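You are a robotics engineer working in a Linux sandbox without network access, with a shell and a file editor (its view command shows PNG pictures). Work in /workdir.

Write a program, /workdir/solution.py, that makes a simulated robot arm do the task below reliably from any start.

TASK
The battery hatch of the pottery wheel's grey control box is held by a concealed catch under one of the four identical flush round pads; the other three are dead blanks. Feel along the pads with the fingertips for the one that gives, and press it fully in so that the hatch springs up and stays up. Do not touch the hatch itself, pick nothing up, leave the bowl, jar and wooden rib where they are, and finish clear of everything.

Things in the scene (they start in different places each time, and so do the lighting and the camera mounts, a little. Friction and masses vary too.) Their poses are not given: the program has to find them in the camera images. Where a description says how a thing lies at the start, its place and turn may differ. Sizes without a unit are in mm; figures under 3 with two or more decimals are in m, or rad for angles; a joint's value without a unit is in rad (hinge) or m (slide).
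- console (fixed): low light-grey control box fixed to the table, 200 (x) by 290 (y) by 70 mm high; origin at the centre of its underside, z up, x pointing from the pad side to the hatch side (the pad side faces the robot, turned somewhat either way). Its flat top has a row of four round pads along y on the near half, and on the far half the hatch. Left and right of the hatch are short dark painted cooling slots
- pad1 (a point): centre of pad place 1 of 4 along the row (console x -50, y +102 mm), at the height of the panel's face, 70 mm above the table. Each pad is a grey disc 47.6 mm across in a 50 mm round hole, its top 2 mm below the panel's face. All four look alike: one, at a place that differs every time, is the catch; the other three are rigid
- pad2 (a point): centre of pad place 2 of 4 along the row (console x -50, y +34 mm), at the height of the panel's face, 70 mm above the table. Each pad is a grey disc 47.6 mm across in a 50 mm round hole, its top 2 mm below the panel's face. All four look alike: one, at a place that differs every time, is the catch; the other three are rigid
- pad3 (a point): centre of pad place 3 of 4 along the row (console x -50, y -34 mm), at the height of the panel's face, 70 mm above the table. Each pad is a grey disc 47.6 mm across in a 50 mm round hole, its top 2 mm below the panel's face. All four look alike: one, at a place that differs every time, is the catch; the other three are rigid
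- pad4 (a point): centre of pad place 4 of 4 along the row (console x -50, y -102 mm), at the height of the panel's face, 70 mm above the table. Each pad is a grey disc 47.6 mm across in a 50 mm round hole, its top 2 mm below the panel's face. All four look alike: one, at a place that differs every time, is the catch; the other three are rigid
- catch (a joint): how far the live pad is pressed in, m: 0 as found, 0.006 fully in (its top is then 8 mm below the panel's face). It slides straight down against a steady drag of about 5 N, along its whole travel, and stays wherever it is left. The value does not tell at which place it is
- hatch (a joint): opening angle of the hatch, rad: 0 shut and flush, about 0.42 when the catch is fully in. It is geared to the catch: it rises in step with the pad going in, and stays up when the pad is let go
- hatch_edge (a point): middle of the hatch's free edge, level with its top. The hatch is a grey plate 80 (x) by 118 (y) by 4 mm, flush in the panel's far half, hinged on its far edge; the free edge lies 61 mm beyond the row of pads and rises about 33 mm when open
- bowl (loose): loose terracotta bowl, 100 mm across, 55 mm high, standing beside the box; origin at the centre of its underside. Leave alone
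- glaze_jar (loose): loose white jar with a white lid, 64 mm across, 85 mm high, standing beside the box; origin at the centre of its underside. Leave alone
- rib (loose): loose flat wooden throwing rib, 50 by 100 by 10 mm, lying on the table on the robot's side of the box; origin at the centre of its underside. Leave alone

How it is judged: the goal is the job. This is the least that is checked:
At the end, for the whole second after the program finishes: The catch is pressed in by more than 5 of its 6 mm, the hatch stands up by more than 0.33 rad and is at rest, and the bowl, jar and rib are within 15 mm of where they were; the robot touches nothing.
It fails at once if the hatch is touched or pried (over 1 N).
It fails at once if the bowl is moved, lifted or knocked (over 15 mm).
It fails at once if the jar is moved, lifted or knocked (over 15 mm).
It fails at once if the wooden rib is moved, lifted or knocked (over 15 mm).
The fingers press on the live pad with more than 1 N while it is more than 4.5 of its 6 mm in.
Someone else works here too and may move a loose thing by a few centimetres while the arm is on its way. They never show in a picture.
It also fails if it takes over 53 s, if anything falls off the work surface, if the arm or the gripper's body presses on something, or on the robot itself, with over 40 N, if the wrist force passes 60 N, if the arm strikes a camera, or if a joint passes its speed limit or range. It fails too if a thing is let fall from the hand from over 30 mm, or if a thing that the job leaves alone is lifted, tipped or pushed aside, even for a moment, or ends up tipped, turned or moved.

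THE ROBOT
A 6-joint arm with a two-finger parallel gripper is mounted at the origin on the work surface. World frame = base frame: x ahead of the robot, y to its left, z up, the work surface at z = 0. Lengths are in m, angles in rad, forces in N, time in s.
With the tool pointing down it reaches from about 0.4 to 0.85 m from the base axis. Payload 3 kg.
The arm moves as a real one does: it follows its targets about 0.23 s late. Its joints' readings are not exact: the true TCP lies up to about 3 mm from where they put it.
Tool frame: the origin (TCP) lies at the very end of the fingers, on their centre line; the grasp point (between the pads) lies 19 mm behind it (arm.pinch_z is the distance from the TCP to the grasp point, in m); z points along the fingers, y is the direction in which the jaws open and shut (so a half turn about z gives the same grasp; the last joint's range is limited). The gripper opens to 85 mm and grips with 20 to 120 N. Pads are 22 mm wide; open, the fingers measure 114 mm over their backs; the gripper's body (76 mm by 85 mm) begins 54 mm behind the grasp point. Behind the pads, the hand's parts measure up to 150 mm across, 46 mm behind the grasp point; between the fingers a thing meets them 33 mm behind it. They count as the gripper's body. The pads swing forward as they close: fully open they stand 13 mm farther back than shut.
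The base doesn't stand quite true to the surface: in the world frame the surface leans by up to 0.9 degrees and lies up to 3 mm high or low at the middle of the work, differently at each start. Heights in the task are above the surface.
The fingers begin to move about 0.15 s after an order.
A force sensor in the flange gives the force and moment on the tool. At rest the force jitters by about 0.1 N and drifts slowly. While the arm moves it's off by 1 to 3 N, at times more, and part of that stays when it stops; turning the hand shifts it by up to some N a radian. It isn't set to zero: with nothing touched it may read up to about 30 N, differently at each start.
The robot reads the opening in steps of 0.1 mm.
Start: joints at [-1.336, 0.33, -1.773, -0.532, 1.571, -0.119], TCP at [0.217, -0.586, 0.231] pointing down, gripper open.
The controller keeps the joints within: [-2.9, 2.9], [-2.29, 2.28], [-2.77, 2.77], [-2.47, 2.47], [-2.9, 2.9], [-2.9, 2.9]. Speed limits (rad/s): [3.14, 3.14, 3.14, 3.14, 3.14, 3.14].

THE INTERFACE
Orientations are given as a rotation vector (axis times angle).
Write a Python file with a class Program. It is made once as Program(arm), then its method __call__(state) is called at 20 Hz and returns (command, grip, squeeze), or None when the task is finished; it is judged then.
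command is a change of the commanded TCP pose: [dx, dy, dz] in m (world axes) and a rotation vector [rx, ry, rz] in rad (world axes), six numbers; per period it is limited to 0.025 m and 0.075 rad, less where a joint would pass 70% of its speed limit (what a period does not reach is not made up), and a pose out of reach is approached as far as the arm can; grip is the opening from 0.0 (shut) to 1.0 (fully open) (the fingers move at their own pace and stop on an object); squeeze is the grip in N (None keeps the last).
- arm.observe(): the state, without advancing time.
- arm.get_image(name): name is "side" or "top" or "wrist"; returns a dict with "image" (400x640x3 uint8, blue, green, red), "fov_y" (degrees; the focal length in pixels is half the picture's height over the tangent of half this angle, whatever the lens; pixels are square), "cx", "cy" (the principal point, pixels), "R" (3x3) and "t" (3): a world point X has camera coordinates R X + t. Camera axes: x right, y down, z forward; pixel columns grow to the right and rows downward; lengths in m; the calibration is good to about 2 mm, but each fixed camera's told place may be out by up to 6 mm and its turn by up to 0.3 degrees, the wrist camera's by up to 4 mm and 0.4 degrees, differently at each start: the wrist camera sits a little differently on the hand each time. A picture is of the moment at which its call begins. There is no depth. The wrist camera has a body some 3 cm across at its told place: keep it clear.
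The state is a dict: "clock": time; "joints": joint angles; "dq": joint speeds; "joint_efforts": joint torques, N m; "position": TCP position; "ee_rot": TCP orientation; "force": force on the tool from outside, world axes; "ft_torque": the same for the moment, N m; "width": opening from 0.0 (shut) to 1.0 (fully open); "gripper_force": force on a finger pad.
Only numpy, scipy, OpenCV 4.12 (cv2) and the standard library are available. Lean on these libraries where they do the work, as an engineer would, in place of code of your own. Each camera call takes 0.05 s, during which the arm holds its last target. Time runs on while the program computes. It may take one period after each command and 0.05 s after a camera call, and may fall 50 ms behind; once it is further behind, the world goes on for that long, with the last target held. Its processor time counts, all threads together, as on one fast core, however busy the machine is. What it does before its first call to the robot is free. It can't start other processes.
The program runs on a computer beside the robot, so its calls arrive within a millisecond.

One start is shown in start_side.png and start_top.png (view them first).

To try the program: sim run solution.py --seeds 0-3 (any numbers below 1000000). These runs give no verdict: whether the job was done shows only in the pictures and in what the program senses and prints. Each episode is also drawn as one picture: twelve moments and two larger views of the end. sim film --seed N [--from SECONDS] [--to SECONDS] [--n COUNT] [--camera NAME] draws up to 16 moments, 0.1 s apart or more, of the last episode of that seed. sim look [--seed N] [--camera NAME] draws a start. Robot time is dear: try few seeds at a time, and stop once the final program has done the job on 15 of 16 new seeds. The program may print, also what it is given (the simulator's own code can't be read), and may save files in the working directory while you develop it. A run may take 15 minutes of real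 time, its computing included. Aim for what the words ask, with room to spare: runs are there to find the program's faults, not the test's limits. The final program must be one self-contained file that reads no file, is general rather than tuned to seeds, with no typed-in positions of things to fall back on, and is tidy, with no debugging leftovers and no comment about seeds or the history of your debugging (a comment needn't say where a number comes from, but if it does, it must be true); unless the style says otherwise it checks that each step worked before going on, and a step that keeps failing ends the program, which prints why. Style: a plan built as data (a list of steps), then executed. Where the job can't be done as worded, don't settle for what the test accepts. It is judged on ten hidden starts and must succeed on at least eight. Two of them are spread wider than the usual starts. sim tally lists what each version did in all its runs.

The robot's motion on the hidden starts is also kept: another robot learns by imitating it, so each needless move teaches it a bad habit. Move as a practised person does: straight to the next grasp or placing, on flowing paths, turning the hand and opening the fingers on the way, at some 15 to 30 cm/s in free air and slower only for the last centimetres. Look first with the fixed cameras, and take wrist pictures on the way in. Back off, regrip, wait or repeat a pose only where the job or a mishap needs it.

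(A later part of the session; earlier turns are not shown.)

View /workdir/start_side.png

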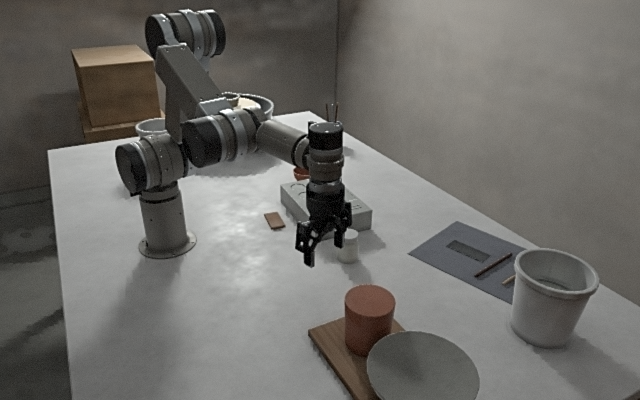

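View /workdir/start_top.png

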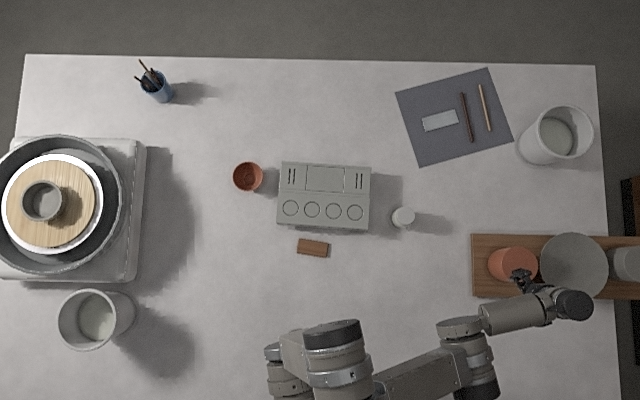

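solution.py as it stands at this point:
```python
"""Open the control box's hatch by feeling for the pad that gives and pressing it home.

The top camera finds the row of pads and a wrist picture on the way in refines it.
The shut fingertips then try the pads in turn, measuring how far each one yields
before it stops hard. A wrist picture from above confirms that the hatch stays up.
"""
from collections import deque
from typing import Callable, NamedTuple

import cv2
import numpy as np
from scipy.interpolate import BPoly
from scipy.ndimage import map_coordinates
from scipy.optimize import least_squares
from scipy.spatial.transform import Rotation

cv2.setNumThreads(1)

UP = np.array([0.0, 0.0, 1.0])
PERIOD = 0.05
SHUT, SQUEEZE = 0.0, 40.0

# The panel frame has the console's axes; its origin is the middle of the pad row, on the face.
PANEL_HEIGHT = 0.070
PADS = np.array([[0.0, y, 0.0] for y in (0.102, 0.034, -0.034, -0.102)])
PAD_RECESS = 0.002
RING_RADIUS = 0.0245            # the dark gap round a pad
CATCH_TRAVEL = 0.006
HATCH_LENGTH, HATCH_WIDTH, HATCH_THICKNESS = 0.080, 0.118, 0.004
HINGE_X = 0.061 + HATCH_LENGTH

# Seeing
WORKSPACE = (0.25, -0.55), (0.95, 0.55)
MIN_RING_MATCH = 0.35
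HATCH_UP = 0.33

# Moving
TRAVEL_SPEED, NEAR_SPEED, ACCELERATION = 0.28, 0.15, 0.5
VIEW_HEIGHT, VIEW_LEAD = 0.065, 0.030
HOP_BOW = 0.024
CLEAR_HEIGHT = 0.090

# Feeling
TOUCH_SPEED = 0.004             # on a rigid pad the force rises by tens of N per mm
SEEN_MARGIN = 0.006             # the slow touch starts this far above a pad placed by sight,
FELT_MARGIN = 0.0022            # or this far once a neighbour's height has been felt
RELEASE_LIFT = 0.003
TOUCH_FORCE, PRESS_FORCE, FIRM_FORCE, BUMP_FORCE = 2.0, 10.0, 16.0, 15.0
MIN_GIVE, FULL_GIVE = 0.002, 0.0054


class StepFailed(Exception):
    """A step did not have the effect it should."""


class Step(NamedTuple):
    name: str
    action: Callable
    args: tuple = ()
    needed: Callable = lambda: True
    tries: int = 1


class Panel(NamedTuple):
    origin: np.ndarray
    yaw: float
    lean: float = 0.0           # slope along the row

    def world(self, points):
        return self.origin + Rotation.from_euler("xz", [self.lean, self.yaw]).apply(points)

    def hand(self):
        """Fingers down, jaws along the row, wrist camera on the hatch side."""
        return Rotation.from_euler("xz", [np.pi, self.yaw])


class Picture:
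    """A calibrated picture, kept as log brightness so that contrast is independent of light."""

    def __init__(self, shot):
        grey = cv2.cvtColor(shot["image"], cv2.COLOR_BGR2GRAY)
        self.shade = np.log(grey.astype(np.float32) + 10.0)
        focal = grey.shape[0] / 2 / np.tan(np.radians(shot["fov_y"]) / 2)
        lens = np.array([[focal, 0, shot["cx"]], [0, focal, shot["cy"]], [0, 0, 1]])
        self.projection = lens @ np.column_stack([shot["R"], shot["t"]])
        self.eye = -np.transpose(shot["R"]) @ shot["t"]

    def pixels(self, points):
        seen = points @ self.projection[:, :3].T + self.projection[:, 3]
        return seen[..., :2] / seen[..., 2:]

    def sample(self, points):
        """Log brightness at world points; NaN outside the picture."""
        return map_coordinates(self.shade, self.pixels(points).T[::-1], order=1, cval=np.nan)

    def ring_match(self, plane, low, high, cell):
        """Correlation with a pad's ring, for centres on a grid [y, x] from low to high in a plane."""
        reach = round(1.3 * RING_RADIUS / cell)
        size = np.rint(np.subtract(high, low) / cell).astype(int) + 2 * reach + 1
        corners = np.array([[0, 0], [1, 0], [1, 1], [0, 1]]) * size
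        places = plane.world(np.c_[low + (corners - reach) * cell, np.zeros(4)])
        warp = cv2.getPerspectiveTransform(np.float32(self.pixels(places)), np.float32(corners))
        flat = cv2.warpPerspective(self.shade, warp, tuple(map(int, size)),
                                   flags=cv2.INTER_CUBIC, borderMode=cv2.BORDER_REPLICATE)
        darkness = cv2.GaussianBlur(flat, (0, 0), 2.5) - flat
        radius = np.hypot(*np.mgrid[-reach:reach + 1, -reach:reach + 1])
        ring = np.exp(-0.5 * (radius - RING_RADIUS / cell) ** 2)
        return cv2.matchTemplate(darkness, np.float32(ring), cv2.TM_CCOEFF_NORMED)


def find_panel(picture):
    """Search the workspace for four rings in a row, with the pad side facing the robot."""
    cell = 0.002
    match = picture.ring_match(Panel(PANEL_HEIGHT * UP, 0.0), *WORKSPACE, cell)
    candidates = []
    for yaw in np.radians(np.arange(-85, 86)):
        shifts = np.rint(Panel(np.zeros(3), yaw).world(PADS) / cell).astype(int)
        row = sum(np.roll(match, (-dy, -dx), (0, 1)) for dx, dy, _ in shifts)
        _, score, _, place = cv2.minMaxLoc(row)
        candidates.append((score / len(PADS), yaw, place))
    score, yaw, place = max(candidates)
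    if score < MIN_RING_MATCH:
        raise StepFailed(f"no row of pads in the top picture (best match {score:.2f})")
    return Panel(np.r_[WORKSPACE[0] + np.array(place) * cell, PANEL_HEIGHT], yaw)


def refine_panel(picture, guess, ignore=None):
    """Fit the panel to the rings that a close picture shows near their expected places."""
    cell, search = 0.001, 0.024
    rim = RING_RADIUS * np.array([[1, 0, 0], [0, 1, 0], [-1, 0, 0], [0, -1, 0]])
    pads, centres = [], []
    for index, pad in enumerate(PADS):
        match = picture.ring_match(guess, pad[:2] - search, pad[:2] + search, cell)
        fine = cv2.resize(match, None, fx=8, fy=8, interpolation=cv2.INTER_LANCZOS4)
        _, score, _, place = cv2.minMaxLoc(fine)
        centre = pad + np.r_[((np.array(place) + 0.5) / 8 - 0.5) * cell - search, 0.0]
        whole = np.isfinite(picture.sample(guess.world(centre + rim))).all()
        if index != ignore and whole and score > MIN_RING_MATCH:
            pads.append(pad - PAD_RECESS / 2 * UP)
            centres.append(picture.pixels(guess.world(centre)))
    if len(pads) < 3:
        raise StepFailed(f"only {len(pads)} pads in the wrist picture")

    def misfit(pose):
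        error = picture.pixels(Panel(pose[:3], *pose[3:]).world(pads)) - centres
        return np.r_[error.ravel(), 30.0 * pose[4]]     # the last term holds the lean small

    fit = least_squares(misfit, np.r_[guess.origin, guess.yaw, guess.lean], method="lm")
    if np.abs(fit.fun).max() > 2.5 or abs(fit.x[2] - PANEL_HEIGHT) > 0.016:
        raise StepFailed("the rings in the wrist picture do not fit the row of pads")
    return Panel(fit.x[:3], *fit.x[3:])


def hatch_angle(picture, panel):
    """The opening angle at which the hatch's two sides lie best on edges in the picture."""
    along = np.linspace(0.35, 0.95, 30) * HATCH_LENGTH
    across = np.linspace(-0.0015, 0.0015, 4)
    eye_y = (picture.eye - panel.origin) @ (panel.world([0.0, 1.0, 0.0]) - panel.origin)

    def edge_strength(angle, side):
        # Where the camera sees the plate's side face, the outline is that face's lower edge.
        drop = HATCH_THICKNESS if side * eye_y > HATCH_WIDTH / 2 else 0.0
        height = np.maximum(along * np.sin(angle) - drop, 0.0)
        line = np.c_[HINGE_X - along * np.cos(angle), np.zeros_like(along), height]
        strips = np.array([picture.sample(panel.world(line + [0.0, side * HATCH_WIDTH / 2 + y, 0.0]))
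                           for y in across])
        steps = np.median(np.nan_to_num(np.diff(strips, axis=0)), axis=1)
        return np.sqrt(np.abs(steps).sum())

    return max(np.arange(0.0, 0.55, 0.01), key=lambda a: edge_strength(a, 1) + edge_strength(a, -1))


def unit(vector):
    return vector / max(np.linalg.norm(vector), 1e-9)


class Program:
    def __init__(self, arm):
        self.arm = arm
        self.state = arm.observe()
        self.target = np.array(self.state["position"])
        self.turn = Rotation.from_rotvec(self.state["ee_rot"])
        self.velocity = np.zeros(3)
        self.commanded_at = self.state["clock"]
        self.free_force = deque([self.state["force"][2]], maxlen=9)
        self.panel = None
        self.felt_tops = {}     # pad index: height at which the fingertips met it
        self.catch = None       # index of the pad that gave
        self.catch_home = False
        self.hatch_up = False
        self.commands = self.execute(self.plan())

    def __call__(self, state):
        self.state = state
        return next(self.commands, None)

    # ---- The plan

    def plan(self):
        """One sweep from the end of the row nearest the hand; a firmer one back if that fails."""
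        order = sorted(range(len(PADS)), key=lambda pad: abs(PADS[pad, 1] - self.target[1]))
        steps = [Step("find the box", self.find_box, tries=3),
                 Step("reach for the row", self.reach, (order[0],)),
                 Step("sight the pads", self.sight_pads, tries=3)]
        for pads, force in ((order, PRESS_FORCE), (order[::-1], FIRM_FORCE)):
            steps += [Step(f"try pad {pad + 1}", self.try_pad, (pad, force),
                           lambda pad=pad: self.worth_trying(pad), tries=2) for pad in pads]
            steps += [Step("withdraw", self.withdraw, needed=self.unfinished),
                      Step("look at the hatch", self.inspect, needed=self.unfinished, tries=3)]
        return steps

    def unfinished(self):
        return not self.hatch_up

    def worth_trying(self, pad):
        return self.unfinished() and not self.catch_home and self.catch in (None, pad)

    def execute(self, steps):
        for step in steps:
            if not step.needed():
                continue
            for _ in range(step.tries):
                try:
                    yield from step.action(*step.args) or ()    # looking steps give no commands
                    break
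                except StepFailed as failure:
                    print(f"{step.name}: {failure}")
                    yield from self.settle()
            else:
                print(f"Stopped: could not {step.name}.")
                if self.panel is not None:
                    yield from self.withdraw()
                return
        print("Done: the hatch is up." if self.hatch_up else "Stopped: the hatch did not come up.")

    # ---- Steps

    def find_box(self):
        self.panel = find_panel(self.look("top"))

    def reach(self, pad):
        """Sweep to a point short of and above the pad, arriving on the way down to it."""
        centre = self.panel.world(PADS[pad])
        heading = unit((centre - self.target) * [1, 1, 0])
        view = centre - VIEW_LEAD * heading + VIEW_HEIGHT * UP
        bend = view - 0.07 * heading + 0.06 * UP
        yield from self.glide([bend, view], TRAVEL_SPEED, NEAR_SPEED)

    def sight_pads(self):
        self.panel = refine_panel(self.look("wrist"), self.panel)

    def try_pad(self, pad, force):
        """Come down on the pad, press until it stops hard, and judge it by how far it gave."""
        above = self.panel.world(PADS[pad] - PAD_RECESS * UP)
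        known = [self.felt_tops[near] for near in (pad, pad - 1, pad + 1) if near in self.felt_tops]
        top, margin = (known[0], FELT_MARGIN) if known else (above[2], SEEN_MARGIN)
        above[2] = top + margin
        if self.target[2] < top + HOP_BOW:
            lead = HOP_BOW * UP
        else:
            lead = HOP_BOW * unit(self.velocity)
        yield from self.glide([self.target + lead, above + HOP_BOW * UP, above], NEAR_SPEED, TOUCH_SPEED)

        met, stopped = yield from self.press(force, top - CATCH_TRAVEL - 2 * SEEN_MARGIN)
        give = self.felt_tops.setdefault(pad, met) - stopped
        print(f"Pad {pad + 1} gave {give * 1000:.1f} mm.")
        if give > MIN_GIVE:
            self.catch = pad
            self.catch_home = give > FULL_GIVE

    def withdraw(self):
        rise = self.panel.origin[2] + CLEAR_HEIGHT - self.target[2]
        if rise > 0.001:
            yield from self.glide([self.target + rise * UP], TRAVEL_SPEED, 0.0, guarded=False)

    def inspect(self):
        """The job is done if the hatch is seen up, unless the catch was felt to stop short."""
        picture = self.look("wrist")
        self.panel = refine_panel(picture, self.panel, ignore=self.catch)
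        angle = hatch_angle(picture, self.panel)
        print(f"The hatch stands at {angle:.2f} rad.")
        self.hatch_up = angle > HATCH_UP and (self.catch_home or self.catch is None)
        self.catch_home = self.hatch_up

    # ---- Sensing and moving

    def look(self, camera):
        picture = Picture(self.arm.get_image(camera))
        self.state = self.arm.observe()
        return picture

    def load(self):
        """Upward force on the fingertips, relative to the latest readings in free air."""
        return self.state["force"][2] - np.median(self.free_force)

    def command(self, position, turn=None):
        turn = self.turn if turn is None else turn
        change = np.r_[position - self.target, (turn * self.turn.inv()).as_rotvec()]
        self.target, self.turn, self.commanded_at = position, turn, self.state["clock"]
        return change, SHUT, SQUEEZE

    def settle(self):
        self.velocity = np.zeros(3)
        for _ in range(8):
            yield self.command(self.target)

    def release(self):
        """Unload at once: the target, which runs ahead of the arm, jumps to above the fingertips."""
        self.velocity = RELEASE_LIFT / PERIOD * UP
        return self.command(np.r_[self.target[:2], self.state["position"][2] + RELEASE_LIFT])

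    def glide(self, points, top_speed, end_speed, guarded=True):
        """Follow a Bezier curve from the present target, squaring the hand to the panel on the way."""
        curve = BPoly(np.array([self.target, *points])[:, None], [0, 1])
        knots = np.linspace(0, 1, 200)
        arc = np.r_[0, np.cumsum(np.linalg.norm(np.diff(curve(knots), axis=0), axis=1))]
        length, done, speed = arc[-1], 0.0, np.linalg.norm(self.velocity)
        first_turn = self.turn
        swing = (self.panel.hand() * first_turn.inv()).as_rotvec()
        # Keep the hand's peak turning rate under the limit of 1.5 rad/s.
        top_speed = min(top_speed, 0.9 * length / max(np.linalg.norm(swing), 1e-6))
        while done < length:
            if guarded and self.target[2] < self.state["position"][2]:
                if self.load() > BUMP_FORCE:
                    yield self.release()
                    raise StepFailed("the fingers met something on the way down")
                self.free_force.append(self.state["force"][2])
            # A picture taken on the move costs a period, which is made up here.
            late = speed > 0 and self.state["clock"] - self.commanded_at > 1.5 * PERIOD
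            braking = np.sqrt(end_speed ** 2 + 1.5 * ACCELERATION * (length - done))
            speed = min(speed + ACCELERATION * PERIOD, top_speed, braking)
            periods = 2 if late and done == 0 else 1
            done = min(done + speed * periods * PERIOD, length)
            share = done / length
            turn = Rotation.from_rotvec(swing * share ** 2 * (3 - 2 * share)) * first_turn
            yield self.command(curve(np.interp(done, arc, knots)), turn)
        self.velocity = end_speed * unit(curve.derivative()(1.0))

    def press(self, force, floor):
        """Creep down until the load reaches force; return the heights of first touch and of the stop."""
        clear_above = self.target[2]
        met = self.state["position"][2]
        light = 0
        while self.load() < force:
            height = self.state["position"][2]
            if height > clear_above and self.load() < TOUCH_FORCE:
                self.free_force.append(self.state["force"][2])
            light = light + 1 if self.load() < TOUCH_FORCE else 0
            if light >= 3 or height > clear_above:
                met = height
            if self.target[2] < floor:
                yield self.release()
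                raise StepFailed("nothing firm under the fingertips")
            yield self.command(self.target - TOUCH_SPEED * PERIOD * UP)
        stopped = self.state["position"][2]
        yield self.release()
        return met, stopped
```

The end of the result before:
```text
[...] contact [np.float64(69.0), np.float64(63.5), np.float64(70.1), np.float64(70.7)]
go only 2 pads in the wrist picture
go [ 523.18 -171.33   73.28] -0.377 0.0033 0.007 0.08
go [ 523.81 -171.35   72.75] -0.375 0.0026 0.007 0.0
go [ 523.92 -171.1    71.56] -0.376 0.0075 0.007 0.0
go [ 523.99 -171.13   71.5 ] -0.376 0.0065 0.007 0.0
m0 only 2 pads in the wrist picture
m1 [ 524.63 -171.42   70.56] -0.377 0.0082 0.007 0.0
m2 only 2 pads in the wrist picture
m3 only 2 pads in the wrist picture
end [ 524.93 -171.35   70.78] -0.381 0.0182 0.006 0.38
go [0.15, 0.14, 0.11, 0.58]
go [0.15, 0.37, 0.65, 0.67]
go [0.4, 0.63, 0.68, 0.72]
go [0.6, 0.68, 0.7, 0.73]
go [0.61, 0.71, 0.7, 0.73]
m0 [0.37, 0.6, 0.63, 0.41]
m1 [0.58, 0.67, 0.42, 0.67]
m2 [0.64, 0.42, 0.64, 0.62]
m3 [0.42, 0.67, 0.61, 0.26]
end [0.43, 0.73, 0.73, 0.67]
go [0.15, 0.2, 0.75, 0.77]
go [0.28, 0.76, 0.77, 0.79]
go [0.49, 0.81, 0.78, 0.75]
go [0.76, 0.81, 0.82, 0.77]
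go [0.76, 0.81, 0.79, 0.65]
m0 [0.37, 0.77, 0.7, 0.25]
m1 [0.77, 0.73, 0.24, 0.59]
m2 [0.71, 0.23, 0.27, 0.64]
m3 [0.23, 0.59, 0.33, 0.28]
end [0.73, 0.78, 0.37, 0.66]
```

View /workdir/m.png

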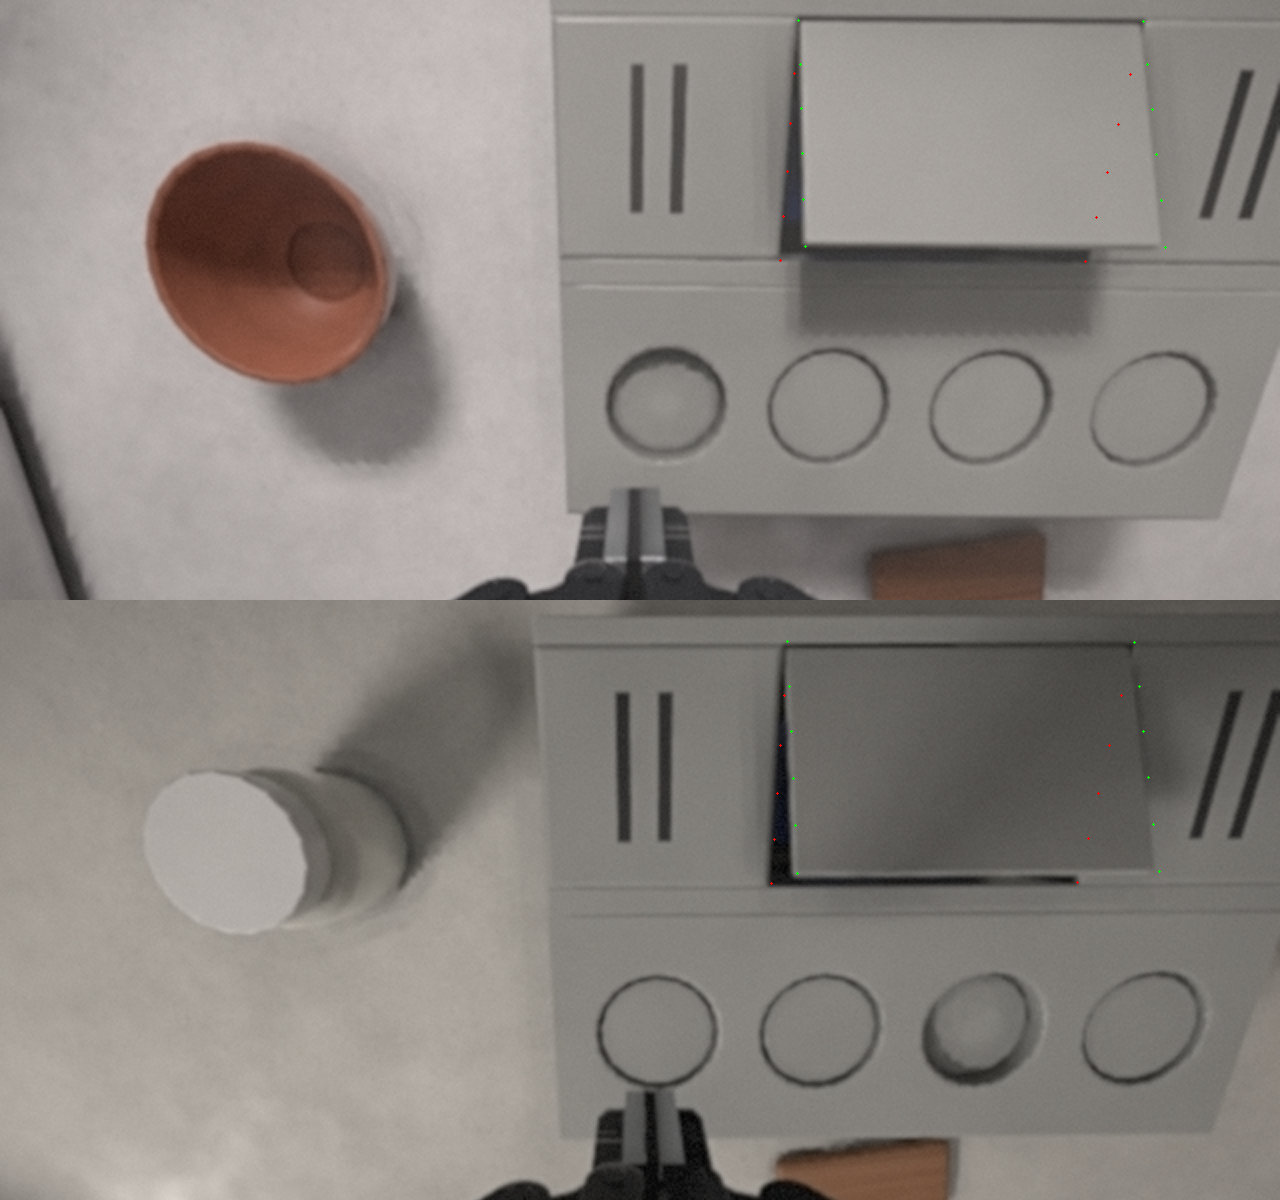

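```bash
cd /workdir; python3 - <<'E'
s=open('solution.py').read()
s=s.replace('''        # Where the camera sees the plate's side face, the outline is that face's lower edge.
        drop = HATCH_THICKNESS if side * eye_y > HATCH_WIDTH / 2 else 0.0
        height = np.maximum(along * np.sin(angle) - drop, 0.0)
''','''        # Where the camera sees under the plate, the outline is its lower edge against the dark inside.
        sees_under = side * eye_y > HATCH_WIDTH / 2
        height = np.maximum(along * np.sin(angle) - sees_under * HATCH_THICKNESS, 0.0)
''')
s=s.replace("side * HATCH_WIDTH / 2 + y, 0.0]","side * y, 0.0]").replace("across = np.linspace(","across = HATCH_WIDTH / 2 + np.linspace(")
s=s.replace("        return np.sqrt(np.abs(steps).sum())","        return np.sqrt(np.abs(np.minimum(steps, 0.0) if sees_under else steps).sum())")
s=s.replace("SEEN_MARGIN = 0.006 ","SEEN_MARGIN = 0.0065")
open('solution.py','w').write(s)
E
cat > logtail.txt <<'E'

import pickle
_P=Program
class Program(_P):
    def __init__(s,arm): s.log=[]; s.im=[]; _P.__init__(s,arm)
    def look(s,n):
        c=s.arm.get_image(n); s.im.append((n,s.state,c)); s.state=s.arm.observe(); return Picture(c)
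    def __call__(s,st):
        r=_P.__call__(s,st); s.log.append((st,s.target.copy(),None if s.panel is None else tuple(s.panel)))
        if r is None:
            i=int(abs(s.im[0][2]['t'][0])*1e7); print('id',i); pickle.dump((s.log,s.im,s.felt_tops),open('data/r_%d.pkl'%i,'wb'))
        return r
E
cat solution.py logtail.txt > logged.py; sim run logged.py --seeds 1-4
```

```text
seed 1: ran (14.71 s, 0.06 s of it while the program computed)
  peaks (forces smoothed over 0.04 s; joint_speed as a share of its limit): {'wrist_N': 23.86, 'joint_speed': 0.19}
  printed:
    Pad 4 gave 0.2 mm.
    Pad 3 gave 0.2 mm.
    Pad 2 gave 0.1 mm.
    Pad 1 gave 6.2 mm.
    The hatch stands at 0.40 rad.
    Done: the hatch is up.
    id 448917
seed 2: ran (12.25 s, 0.05 s of it while the program computed)
  peaks (forces smoothed over 0.04 s; joint_speed as a share of its limit): {'wrist_N': 34.46, 'joint_speed': 0.19}
  printed:
    Pad 4 gave 0.2 mm.
    Pad 3 gave 0.2 mm.
    Pad 2 gave 6.3 mm.
    The hatch stands at 0.43 rad.
    Done: the hatch is up.
    id 771863
seed 3: ran (10.85 s, 0.05 s of it while the program computed)
  peaks (forces smoothed over 0.04 s; joint_speed as a share of its limit): {'wrist_N': 25.6, 'joint_speed': 0.24}
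  printed:
    Pad 4 gave 0.1 mm.
    Pad 3 gave 6.3 mm.
    The hatch stands at 0.41 rad.
    Done: the hatch is up.
    id 560344
seed 4: ran (11.55 s, 0.05 s of it while the program computed)
  peaks (forces smoothed over 0.04 s; joint_speed as a share of its limit): {'wrist_N': 25.92, 'joint_speed': 0.18}
  printed:
    Pad 4 gave 0.3 mm.
    Pad 3 gave 0.1 mm.
    Pad 2 gave 6.2 mm.
    The hatch stands at 0.41 rad.
    Done: the hatch is up.
    id 566806
seed 1 drawn, picture: /workdir/pics/film_12_1.png
seed 2 drawn, picture: /workdir/pics/film_12_2.png
seed 3 drawn, picture: /workdir/pics/film_12_3.png
seed 4 drawn, picture: /workdir/pics/film_12_4.png
4 run
```

View /workdir/pics/film_12_2.png

```bash
cd /workdir; cat > t5.py <<'E'
import numpy as np,pickle,glob,sys
from solution import *
np.set_printoptions(precision=1,suppress=True,linewidth=150)
log,im,ft=pickle.load(open('data/r_%s.pkl'%sys.argv[1],'rb'))
P=Panel(*log[len(log)*2//3][2]);Ri=Rotation.from_euler('z',P.yaw).inv()
pp=None
for i,(st,t,_) in enumerate(log):
    v=0 if pp is None else np.linalg.norm(st['position']-pp['position'])/(st['clock']-pp['clock']);pp=st
    print('%.2f'%st['clock'],Ri.apply(t-P.origin)*1e3,Ri.apply(st['position']-P.origin)*1e3,'v%.0f'%(v*1e3),st['force']-log[0][0]['force'])
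E
python3 t5.py 771863
```

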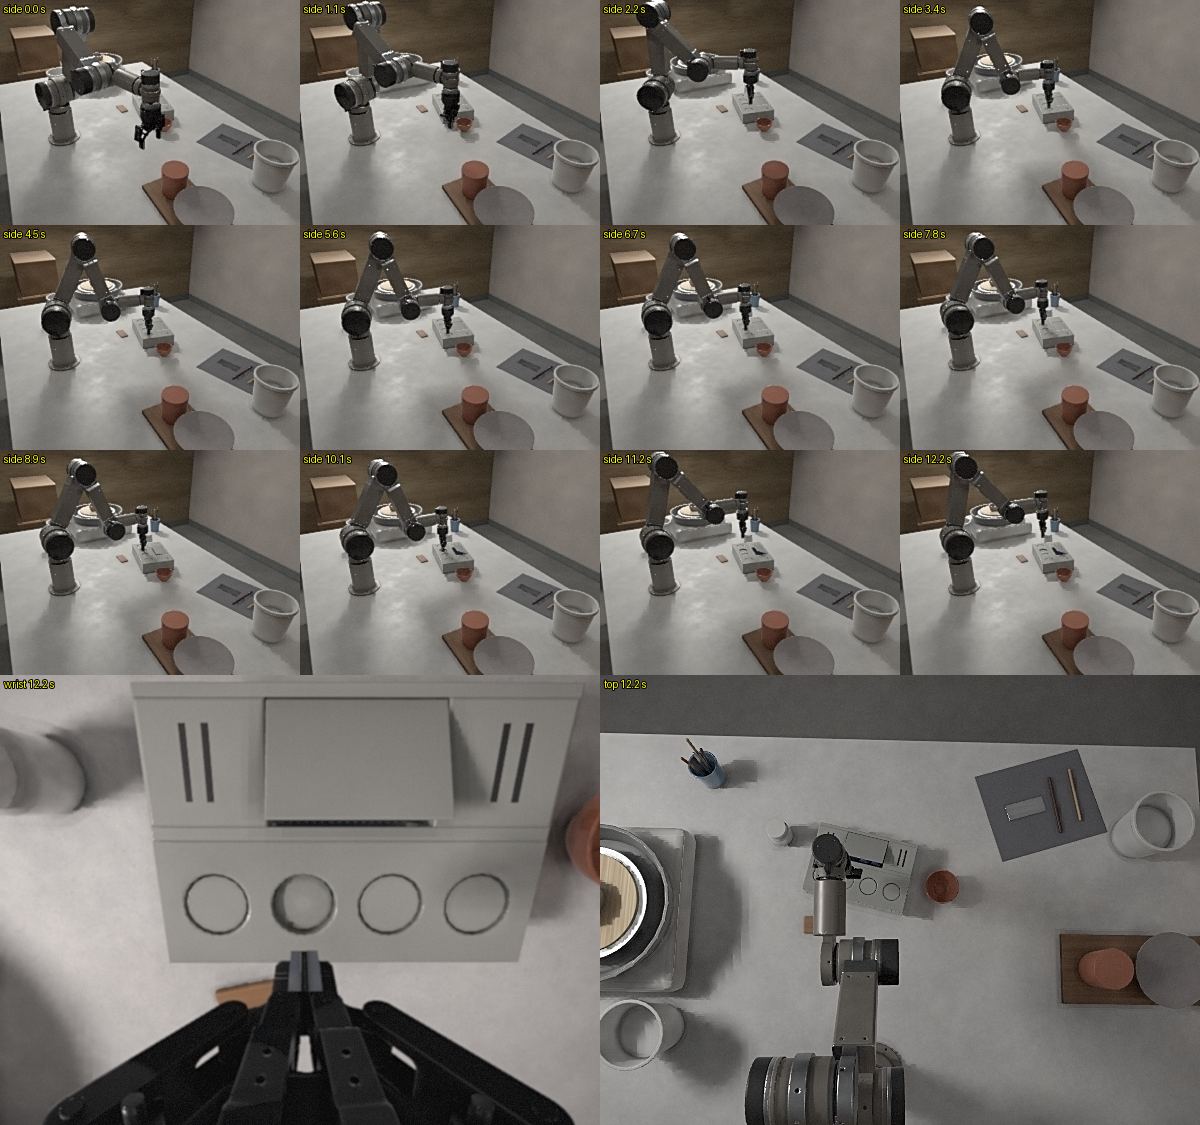

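```text
0.00 [-160.1 -690.4  161.6] [-160.4 -691.6  161.7] v0 [0. 0. 0.]
0.15 [-159.4 -688.   161.4] [-160.4 -691.6  161.7] v0 [-0.1  0.   0. ]
0.20 [-158.3 -684.4  161.2] [-160.4 -691.6  161.7] v0 [-0.2 -0.2 -0.3]
0.25 [-157.  -679.6  160.8] [-160.4 -691.6  161.7] v0 [-0.  -0.2  0. ]
0.30 [-155.3 -673.6  160.4] [-160.4 -691.6  161.8] v2 [ 0.2 -1.  -0.2]
0.35 [-153.2 -666.4  159.8] [-160.9 -690.6  161.7] v22 [-0.2 -1.3  0.1]
0.40 [-150.8 -658.   159.2] [-160.7 -687.9  161.2] v55 [-0.5 -1.  -0.1]
0.45 [-148.1 -648.4  158.5] [-159.6 -684.4  161. ] v74 [-0.4 -0.8 -0.1]
0.50 [-145.  -637.7  157.6] [-158.  -679.7  160.9] v99 [-0.8 -1.7  0.1]
0.55 [-141.6 -625.7  156.7] [-156.1 -673.8  160.6] v124 [-0.5 -0.6  0.3]
0.60 [-137.8 -612.5  155.6] [-153.8 -666.8  160.1] v147 [-0.4 -1.  -0.7]
0.65 [-134.  -599.1  154.5] [-151.3 -658.7  159.6] v169 [-1.2 -0.5  0. ]
0.70 [-130.1 -585.6  153.4] [-148.5 -649.6  158.9] v191 [ 0.4 -0.4  0.1]
0.75 [-126.3 -572.2  152.2] [-145.4 -639.4  158.2] v214 [ 0.3 -1.4 -0.6]
0.80 [-122.5 -558.8  151.1] [-142.  -628.2  157.4] v234 [-0.7 -0.7  0.8]
0.85 [-118.6 -545.4  149.8] [-138.4 -616.3  156.4] v249 [-0.3 -0.4  0.1]
0.90 [-114.8 -532.   148.6] [-134.7 -603.9  155.5] v260 [-0.4 -1.4  0.1]
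0.95 [-111.  -518.6  147.3] [-131.  -591.2  154.4] v267 [-0.3 -0.1  0.8]
1.00 [-107.2 -505.2  146. ] [-127.2 -578.2  153.4] v271 [-0.4  0.2  0.6]
1.05 [-103.3 -491.8  144.7] [-123.3 -565.1  152.2] v275 [ 0.3 -0.9  0.2]
1.10 [ -99.5 -478.4  143.3] [-119.5 -551.8  151. ] v277 [-0.1 -0.9 -0. ]
1.15 [ -95.7 -465.   141.9] [-115.6 -538.5  149.8] v278 [-0.3 -1.1  1.1]
1.20 [ -91.8 -451.6  140.4] [-111.8 -525.2  148.6] v278 [-0.9 -0.  -0.3]
1.25 [ -88.  -438.2  138.9] [-107.9 -511.9  147.2] v279 [ 0.  -0.7 -0.5]
1.30 [ -84.2 -424.9  137.3] [-104.1 -498.5  145.9] v279 [-0.2 -1.4 -0.1]
1.35 [ -80.4 -411.5  135.7] [-100.2 -485.1  144.5] v280 [-0.9 -0.5 -0.8]
1.40 [ -76.6 -398.1  134.1] [ -96.4 -471.8  143.1] v280 [ 0.6 -1.1 -1.2]
1.45 [ -72.7 -384.8  132.3] [ -92.5 -458.4  141.6] v280 [ 0.  -0.3 -0.9]
1.50 [ -68.9 -371.4  130.6] [ -88.7 -445.1  140.1] v280 [ 0.6 -0.9 -0.8]
1.55 [ -65.1 -358.1  128.7] [ -84.9 -431.7  138.6] v280 [ 0.3  0.1 -0.7]
1.60 [ -61.3 -344.7  126.8] [ -81.  -418.4  137. ] v280 [ 0.2  0.9 -0.2]
1.65 [ -57.5 -331.4  124.8] [ -77.2 -405.   135.3] v279 [-0.2  0.1  0. ]
1.70 [ -53.7 -318.1  122.7] [ -73.4 -391.7  133.6] v279 [-0.2 -0.4 -0.6]
1.75 [ -49.9 -304.8  120.6] [ -69.5 -378.4  131.8] v279 [-0.  -1.3 -0.6]
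1.80 [ -46.1 -291.5  118.3] [ -65.7 -365.1  130. ] v280 [-0.2 -0.2 -0.1]
1.85 [ -42.3 -278.2  115.9] [ -61.9 -351.8  128.1] v279 [-0.   0.2 -0.9]
1.90 [ -38.5 -265.   113.4] [ -58.  -338.5  126.7] v278 [-0.5  0.1  1.1]
1.95 [ -34.8 -251.8  110.8] [ -54.  -325.4  125.8] v276 [-1.2  0.5 -0.9]
2.00 [ -31.  -238.6  108. ] [ -49.9 -312.2  125.2] v276 [-1.1  1.2  0. ]
2.05 [ -27.2 -225.4  105. ] [ -45.9 -299.   123.5] v277 [ 0.1 -0.6  0.3]
2.10 [ -23.5 -212.3  101.8] [ -42.1 -285.8  121.4] v279 [ 0.2  0.5 -0.3]
2.15 [ -19.8 -199.3   98.3] [ -38.3 -272.6  119. ] v279 [-0.5 -0.1 -0. ]
2.20 [ -16.1 -186.3   94.5] [ -34.5 -259.4  116.4] v279 [-0.6  1.  -0.8]
2.25 [ -12.5 -173.8   90.4] [ -30.6 -246.3  113.7] v279 [-1.3 -0.1  0.4]
2.30 [  -9.2 -162.2   86.2] [ -27.1 -233.1  110.5] v280 [0.4 0.2 0.5]
2.35 [  -6.2 -151.8   81.9] [ -24.  -219.8  106.7] v282 [0.2 1.  0.4]
2.40 [  -3.5 -142.4   77.3] [ -21.3 -206.7  102.3] v282 [-0.6  1.1  0.9]
2.45 [  -1.2 -134.2   72.5] [ -19.1 -193.9   97.4] v278 [-0.1  0.9  0.1]
2.50 [   0.8 -127.2   67.5] [ -16.6 -181.8   92.7] v265 [-0.4  0.5 -0.4]
2.55 [   1.4 -125.4   65.9] [ -13.5 -170.5   88.7] v247 [-0.9  0.7  0.6]
2.60 [   3.2 -115.5   54.9] [ -10.6 -160.1   84.5] v232 [0.4 0.4 0.8]
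2.70 [   3.2 -111.6   48.5] [  -6.1 -143.1   76.4] v193 [-0.   0.7  0.1]
2.75 [   2.8 -108.4   41.7] [  -4.3 -137.    73. ] v145 [0.1 1.8 0.2]
2.80 [   2.2 -105.9   34.7] [  -2.6 -131.1   68.8] v150 [-0.4  0.7 -0.3]
2.85 [   1.4 -104.1   27.4] [  -1.2 -125.6   63.7] v152 [-0.8  1.2 -0. ]
2.90 [   0.8 -103.    20.9] [   0.3 -120.7   58.6] v145 [-0.6  1.8 -0.3]
2.95 [   0.4 -102.4   15.4] [   2.2 -116.4   53.6] v136 [-0.2  0.6  0.3]
3.00 [   0.1 -102.1   10.9] [   3.9 -112.9   48.4] v130 [0.4 0.4 1.8]
3.05 [   0.  -102.     7.4] [   4.2 -110.    42.2] v137 [0.  0.2 0.7]
3.10 [   0. -102.    5.] [   3.9 -107.8   35.9] v135 [ 0.4  1.2 -0.2]
3.15 [  -0.  -102.     4.4] [   3.6 -106.1   29.9] v123 [1.  0.7 0.9]
3.20 [  -0.  -102.     4.2] [   3.3 -104.9   24.7] v108 [-0.4  0.8  0.2]
3.25 [  -0. -102.    4.] [   3.  -104.1   20.2] v91 [0.1 0.5 0.1]
3.30 [  -0.  -102.     3.8] [   2.7 -103.5   16.6] v73 [0.2 0.4 0.7]
3.35 [  -0.  -102.     3.6] [   2.3 -103.2   13.5] v63 [1.  0.4 0.5]
3.40 [  -0.  -102.     3.4] [   1.8 -102.9   11.1] v51 [ 0.5  1.  -0. ]
3.45 [  -0.  -102.     3.2] [   1.4 -102.7    9.2] v39 [-0.3  1.2  0. ]
3.50 [  -0. -102.    3.] [   1.1 -102.5    7.7] v29 [0.1 0.  0.7]
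3.55 [  -0.  -102.     2.8] [   0.8 -102.4    6.7] v22 [0.3 0.5 0.7]
3.60 [  -0.  -102.     2.6] [   0.7 -102.4    5.8] v17 [0.5 0.6 1.3]
3.65 [  -0.  -102.     2.4] [   0.5 -102.3    5.2] v13 [0.1 0.5 0.5]
3.70 [  -0.  -102.     2.2] [   0.4 -102.3    4.7] v11 [0.1 0.6 0.7]
3.75 [  -0. -102.    2.] [   0.3 -102.3    4.3] v9 [-0.5  0.9  1. ]
3.80 [  -0.  -102.     1.8] [   0.2 -102.3    3.9] v8 [0.  0.9 1.3]
3.85 [  -0.  -102.     1.6] [   0.2 -102.2    3.6] v6 [-0.1  1.2  1.4]
3.90 [  -0.  -102.     1.4] [   0.2 -102.2    3.3] v6 [0.  0.9 1.1]
3.95 [  -0.  -102.     1.2] [   0.1 -102.2    3. ] v6 [0.  1.  1.2]
4.00 [  -0. -102.    1.] [   0.1 -102.2    2.8] v5 [0.3 1.  1. ]
4.05 [  -0.  -102.     0.8] [   0.1 -102.2    2.5] v5 [0.6 0.3 0.8]
4.10 [  -0.  -102.     0.6] [   0.1 -102.2    2.3] v4 [0.7 0.4 0.8]
4.15 [  -0.  -102.     0.4] [   0.1 -102.2    2.1] v4 [0.2 0.5 0.9]
4.20 [  -0.  -102.     0.2] [   0.1 -102.2    1.9] v4 [-0.2  0.7  1.2]
4.25 [  -0. -102.    0.] [   0.1 -102.2    1.7] v4 [0.2 0.8 0.9]
4.30 [  -0.  -102.    -0.2] [   0.  -102.2    1.5] v4 [0.6 0.5 1. ]
4.35 [  -0.  -102.    -0.4] [   0.  -102.2    1.3] v4 [0.7 0.9 0.9]
4.40 [  -0.  -102.    -0.6] [   0.  -102.2    1.1] v4 [1.2 1.1 1. ]
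4.45 [  -0.  -102.    -0.8] [   0.  -102.2    0.9] v4 [1.1 1.4 1.3]
4.50 [  -0. -102.   -1.] [   0.  -102.2    0.7] v4 [0.8 1.8 1.2]
4.55 [  -0.  -102.    -1.2] [   0.  -102.2    0.4] v4 [0.9 1.3 1.4]
4.60 [  -0.  -102.    -1.4] [   0.  -102.2    0.3] v4 [0.8 1.3 1.4]
4.65 [  -0.  -102.    -1.6] [   0.  -102.2    0.1] v4 [0.9 0.9 1.1]
4.70 [  -0.  -102.    -1.8] [   0.  -102.2   -0.1] v4 [0.6 0.8 1.3]
4.75 [  -0. -102.   -2.] [   0.  -102.2   -0.4] v4 [0.6 1.2 0.9]
4.80 [  -0.  -102.    -2.2] [   0.  -102.2   -0.5] v4 [0.9 1.1 0.8]
4.85 [  -0.  -102.    -2.4] [   0.  -102.2   -0.7] v4 [1.1 1.  0.6]
4.90 [  -0.  -102.    -2.6] [   0.  -102.2   -0.9] v4 [0.8 0.9 0.6]
4.95 [  -0.  -102.    -2.8] [   0.  -102.2   -1.2] v4 [0.6 1.  0.7]
5.00 [  -0. -102.   -3.] [   0.  -102.2   -1.3] v4 [0.6 1.3 0.3]
5.05 [  -0.  -102.    -3.2] [   0.  -102.2   -1.5] v4 [0.3 1.1 0.6]
5.10 [  -0.  -102.    -3.4] [   0.  -102.2   -1.7] v4 [0.8 0.8 0.2]
5.15 [  -0.  -102.    -3.6] [   0.  -102.2   -1.9] v4 [0.4 0.7 0.5]
5.20 [  -0.  -102.    -3.8] [   0.1 -102.2   -2.1] v3 [-3.1  2.2  5.4]
5.25 [  -0.  -102.     0.9] [   0.2 -102.2   -2.1] v2 [-11.7   3.8  14.3]
5.30 [  -0.  -101.3    5. ] [   0.2 -102.2   -2.2] v2 [-20.3   5.8  22.3]
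5.35 [ -0.  -98.3   9.6] [   0.2 -102.2   -2.2] v1 [-14.2   4.3  21.1]
5.40 [ -0.  -92.8  13.5] [   0.2 -102.2   -2.2] v0 [-14.1   4.2  20.9]
5.45 [ -0.  -85.9  16.3] [   0.2 -102.2   -1.4] v16 [ 0.2  0.3 -0.5]
5.50 [ -0.  -78.5  17.9] [  -0.7 -101.3    0. ] v38 [-0.6  0.1 -0.5]
5.55 [  0.  -71.1  18.5] [ -2.1 -99.1   2.1] v66 [-0.2 -0.2 -0.2]
5.60 [ -0.  -63.6  18.4] [ -3.4 -95.7   4.5] v89 [-0.5  0.7 -0.9]
5.65 [  0.  -56.1  17.4] [ -3.3 -91.1   7.7] v112 [-0.3  0.5 -0.7]
5.70 [ -0.  -48.9  15.6] [ -2.5 -85.6  10.9] v128 [0.5 0.1 0.7]
5.75 [  0.  -42.9  13. ] [ -1.8 -79.4  13.2] v133 [-0.3 -0.1 -0.2]
5.80 [  0.  -38.4   9.7] [ -1.3 -72.8  14.7] v136 [-0.1  0.1  0.1]
5.85 [  0.  -35.6   6.2] [ -0.8 -65.9  15.7] v138 [-0.3  0.1 -0.4]
5.90 [  0.  -34.3   3.1] [  0.2 -59.2  17.2] v139 [-0.7  0.8  1.7]
5.95 [ -0.  -34.    0.8] [  0.3 -52.8  16.7] v128 [0.4 1.6 0.3]
6.00 [  0.  -34.    0.3] [ -0.7 -47.7  13.7] v121 [-0.1  1.  -0.4]
6.05 [  0.  -34.    0.1] [ -0.9 -43.5  10.8] v101 [-1.2  1.2  0.7]
6.10 [  0.  -34.   -0.1] [ -0.6 -40.4   8.4] v79 [-0.1  1.2 -0.2]
6.15 [  0.  -34.   -0.3] [ -0.5 -38.3   6.2] v62 [ 0.3  1.4 -0. ]
6.20 [  0.  -34.   -0.5] [ -0.5 -36.8   4.3] v46 [ 0.8  0.8 -0. ]
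6.25 [  0.  -34.   -0.7] [ -0.4 -35.9   3. ] v32 [ 0.6  0.1 -0.1]
6.30 [  0.  -34.   -0.9] [ -0.3 -35.3   2.1] v23 [ 1.  -0.4 -0.3]
6.35 [  0.  -34.   -1.1] [ -0.3 -34.9   1.3] v16 [0.2 0.4 0.1]
6.40 [  0.  -34.   -1.3] [ -0.2 -34.7   0.8] v11 [-0.2  0.3  0.2]
6.45 [  0.  -34.   -1.5] [ -0.1 -34.5   0.4] v9 [-0.4  0.6  0.4]
6.50 [  0.  -34.   -1.7] [ -0.1 -34.4   0.1] v7 [-0.9  0.1 -0.3]
6.55 [  0.  -34.   -1.9] [ -0.1 -34.3  -0.2] v6 [-0.3  0.4  0.1]
6.60 [  0.  -34.   -2.1] [ -0.  -34.3  -0.4] v5 [-1.   0.2  0. ]
6.65 [  0.  -34.   -2.3] [ -0.  -34.3  -0.7] v5 [-0.5  0.7  0.1]
6.70 [  0.  -34.   -2.5] [  0.  -34.3  -0.9] v4 [-0.1  0.5  0. ]
6.75 [  0.  -34.   -2.7] [  0.  -34.2  -1.1] v4 [0.2 0.8 0.1]
6.80 [  0.  -34.   -2.9] [  0.1 -34.2  -1.2] v4 [ 0.4  0.6 -0.1]
6.85 [  0.  -34.   -3.1] [  0.2 -34.2  -1.3] v2 [-6.2  0.9  8.1]
6.90 [  0.  -34.    1.6] [  0.2 -34.2  -1.4] v2 [-15.7   1.2  16.6]
6.95 [ -0.  -33.3   5.8] [  0.3 -34.1  -1.4] v2 [-23.6   1.2  23.9]
7.00 [ -0.  -30.3  10.3] [  0.3 -34.1  -1.4] v0 [-25.5   1.   24.4]
7.05 [ -0.  -24.8  14.3] [  0.3 -34.1  -1.4] v0 [-25.4  -0.4  24.3]
7.10 [  0.  -17.9  17. ] [  0.6 -33.8  -0.5] v21 [-0.6  0.4 -0. ]
7.15 [  0.  -10.5  18.6] [  0.4 -32.9   1.3] v41 [0.4 0.6 0. ]
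7.20 [-0.  -3.1 19.2] [  0.1 -30.9   4. ] v68 [-1.1  0.2 -0.8]
7.25 [ 0.   4.4 19.1] [  0.1 -27.5   7.4] v95 [-1.  -0.1  0.1]
7.30 [-0.  11.9 18.2] [  0.3 -23.   10.7] v113 [ 0.4 -0.1  0.2]
7.35 [ 0.  19.1 16.3] [  0.4 -17.4  13.4] v123 [-0.7  1.1 -0. ]
7.40 [ 0.  25.1 13.7] [  0.5 -11.3  15.4] v130 [-0.5  0.5  0.4]
7.45 [ 0.  29.6 10.4] [ 0.5 -4.6 16.6] v134 [-0.2  0.2 -1.1]
7.50 [-0.  32.4  6.9] [ 0.8  2.2 18. ] v140 [ 0.   0.4 -0.7]
7.55 [ 0.  33.7  3.8] [ 1.6  9.1 19.5] v142 [-0.4  0.4  1.5]
7.60 [-0.  34.   1.5] [ 1.7 15.3 18.7] v125 [0.5 0.5 1.4]
7.65 [ 0. 34.  1.] [ 0.7 20.4 15.6] v120 [0.  0.4 0.3]
7.70 [ 0.  34.   0.8] [-0.6 24.3 11.7] v114 [ 0.3  1.2 -1.1]
7.75 [ 0.  34.   0.6] [-0.7 27.4  8.8] v84 [ 0.1  0.9 -0.6]
7.80 [ 0.  34.   0.4] [-0.5 29.6  6.7] v62 [-0.3  1.1 -0.1]
7.85 [ 0.  34.   0.2] [-0.4 31.1  4.9] v46 [-0.5  0.7 -0. ]
7.90 [ 0. 34. -0.] [-0.4 32.   3.6] v33 [-0.8  0.1 -0.2]
7.95 [ 0.  34.  -0.2] [-0.3 32.7  2.7] v22 [-0.4  0.2  0.6]
8.00 [ 0.  34.  -0.4] [-0.3 33.1  2. ] v16 [0.4 0.2 0.6]
8.05 [ 0.  34.  -0.6] [-0.2 33.3  1.5] v11 [0.4 1.  0.6]
8.10 [ 0.  34.  -0.8] [-0.2 33.5  1.1] v9 [0.2 0.6 1.2]
8.15 [ 0. 34. -1.] [-0.1 33.6  0.8] v7 [0.1 0.7 0.8]
8.20 [ 0.  34.  -1.2] [-0.1 33.7  0.5] v6 [0.1 0.9 0.6]
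8.25 [ 0.  34.  -1.4] [-0.1 33.7  0.3] v5 [-0.5  1.   0.5]
8.30 [ 0.  34.  -1.6] [-0.  33.7  0. ] v4 [-0.3  1.1  0.4]
8.35 [ 0.  34.  -1.8] [ 0.  33.8 -0.2] v4 [-0.1  0.8  0.5]
8.40 [ 0. 34. -2.] [ 0.  33.8 -0.4] v4 [0.1 0.8 0.4]
8.45 [ 0.  34.  -2.2] [ 0.1 33.8 -0.5] v4 [-0.6  0.6  2.6]
8.50 [ 0.  34.  -2.4] [ 0.1 33.8 -0.6] v2 [-3.9  1.7  4.5]
8.55 [ 0.  34.  -2.6] [ 0.1 33.8 -0.8] v4 [-4.2  1.3  4.3]
8.60 [ 0.  34.  -2.8] [ 0.1 33.8 -1. ] v4 [-4.6  1.1  4.4]
8.65 [ 0. 34. -3.] [ 0.2 33.8 -1.2] v4 [-3.9  0.9  4.4]
8.70 [ 0.  34.  -3.2] [ 0.2 33.8 -1.4] v4 [-4.8  1.   4.6]
8.75 [ 0.  34.  -3.4] [ 0.2 33.8 -1.6] v4 [-4.4  1.   4.4]
8.80 [ 0.  34.  -3.6] [ 0.2 33.9 -1.8] v4 [-4.2  0.6  4.4]
8.85 [ 0.  34.  -3.8] [ 0.2 33.9 -2. ] v4 [-3.7  1.1  4.6]
8.90 [ 0. 34. -4.] [ 0.3 33.9 -2.2] v4 [-3.4  1.2  4.4]
8.95 [ 0.  34.  -4.2] [ 0.3 33.9 -2.4] v4 [-4.4  1.3  4.3]
9.00 [ 0.  34.  -4.4] [ 0.3 33.9 -2.6] v4 [-4.3  1.2  4.8]
9.05 [ 0.  34.  -4.6] [ 0.3 33.9 -2.8] v4 [-4.3  1.   4.8]
9.10 [ 0.  34.  -4.8] [ 0.3 33.9 -3. ] v4 [-4.8  1.6  5. ]
9.15 [ 0. 34. -5.] [ 0.4 33.9 -3.2] v4 [-4.4  0.8  4.7]
9.20 [ 0.  34.  -5.2] [ 0.4 33.9 -3.3] v4 [-5.1  1.   4.8]
9.25 [ 0.  34.  -5.4] [ 0.4 33.9 -3.5] v4 [-4.5  0.9  4.5]
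9.30 [ 0.  34.  -5.6] [ 0.4 33.9 -3.7] v4 [-4.7  0.7  4.5]
9.35 [ 0.  34.  -5.8] [ 0.4 33.9 -3.9] v4 [-4.8  1.2  5.1]
9.40 [ 0. 34. -6.] [ 0.4 33.9 -4.1] v4 [-5.1  1.2  5. ]
9.45 [ 0.  34.  -6.2] [ 0.5 33.9 -4.3] v4 [-5.3  1.   5.2]
9.50 [ 0.  34.  -6.4] [ 0.5 33.9 -4.5] v4 [-5.3  1.   5.2]
9.55 [ 0.  34.  -6.6] [ 0.5 33.9 -4.7] v4 [-5.8  0.9  5.6]
9.60 [ 0.  34.  -6.8] [ 0.5 33.9 -4.9] v4 [-5.3  0.7  5.6]
9.65 [ 0. 34. -7.] [ 0.5 33.9 -5. ] v4 [-5.5  0.9  5.9]
9.70 [ 0.  34.  -7.2] [ 0.5 33.9 -5.2] v4 [-5.5  1.1  5.8]
9.75 [ 0.  34.  -7.4] [ 0.6 33.9 -5.4] v4 [-5.3  1.1  6.2]
9.80 [ 0.  34.  -7.6] [ 0.6 33.9 -5.6] v4 [-5.4  1.2  5.6]
9.85 [ 0.  34.  -7.8] [ 0.6 33.9 -5.8] v4 [-5.5  1.2  5.4]
9.90 [ 0. 34. -8.] [ 0.6 33.9 -6. ] v4 [-5.2  1.2  5.3]
9.95 [ 0.  34.  -8.2] [ 0.6 34.  -6.2] v4 [-5.6  1.4  4.9]
10.00 [ 0.  34.  -8.4] [ 0.7 33.9 -6.4] v4 [-5.2  1.   5.6]
10.05 [ 0.  34.  -8.6] [ 0.7 34.  -6.6] v4 [-5.5  1.1  5.6]
10.10 [ 0.  34.  -3.6] [ 0.7 34.  -6.6] v2 [-11.6   1.3  11.9]
10.15 [ 0.  34.   0.6] [ 0.8 34.  -6.7] v2 [-17.5   0.9  18.2]
10.20 [ 0.  34.   6.1] [ 0.8 34.  -6.7] v0 [-19.    1.   18.6]
10.25 [ 0.  34.  12.9] [ 0.8 34.  -6.7] v0 [-19.    0.9  18.2]
10.30 [ 0.  34.  20.9] [ 1.  34.  -5.8] v19 [ 0.8  1.  -0.5]
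10.35 [ 0.  34.  30.1] [ 0.4 33.9 -3.9] v40 [-0.1  0.8 -1.2]
10.40 [ 0.  34.  40.6] [-0.5 33.7 -0.5] v69 [-0.5  0.9 -1. ]
10.45 [ 0.  34.  50.2] [-1.2 33.5  4.2] v96 [-1.1  1.  -1.6]
10.50 [ 0.  34.  58.9] [-1.2 33.5 10.5] v126 [-0.4  1.2 -0.8]
10.55 [ 0.  34.  66.5] [-0.9 33.5 18. ] v150 [ 0.2  1.  -1.1]
10.60 [ 0.  34.  73.1] [-0.7 33.6 26.2] v163 [-0.4  0.7 -0.7]
10.65 [ 0.  34.  78.8] [-0.5 33.7 34.6] v169 [ 0.8  1.6 -0.6]
10.70 [ 0.  34.  83.4] [-0.3 33.7 43. ] v167 [ 0.8  1.9 -0.4]
10.75 [ 0.  34.  86.9] [-0.2 33.7 50.9] v159 [ 0.4  0.7 -0.4]
10.80 [ 0.  34.  89.3] [-0.2 33.7 58.3] v147 [0.  0.6 0.7]
10.85 [ 0. 34. 90.] [-0.2 33.7 64.9] v132 [-0.3  0.4 -0.1]
10.90 [ 0. 34. 90.] [-0.2 33.7 70.6] v115 [0.7 0.5 0.9]
```

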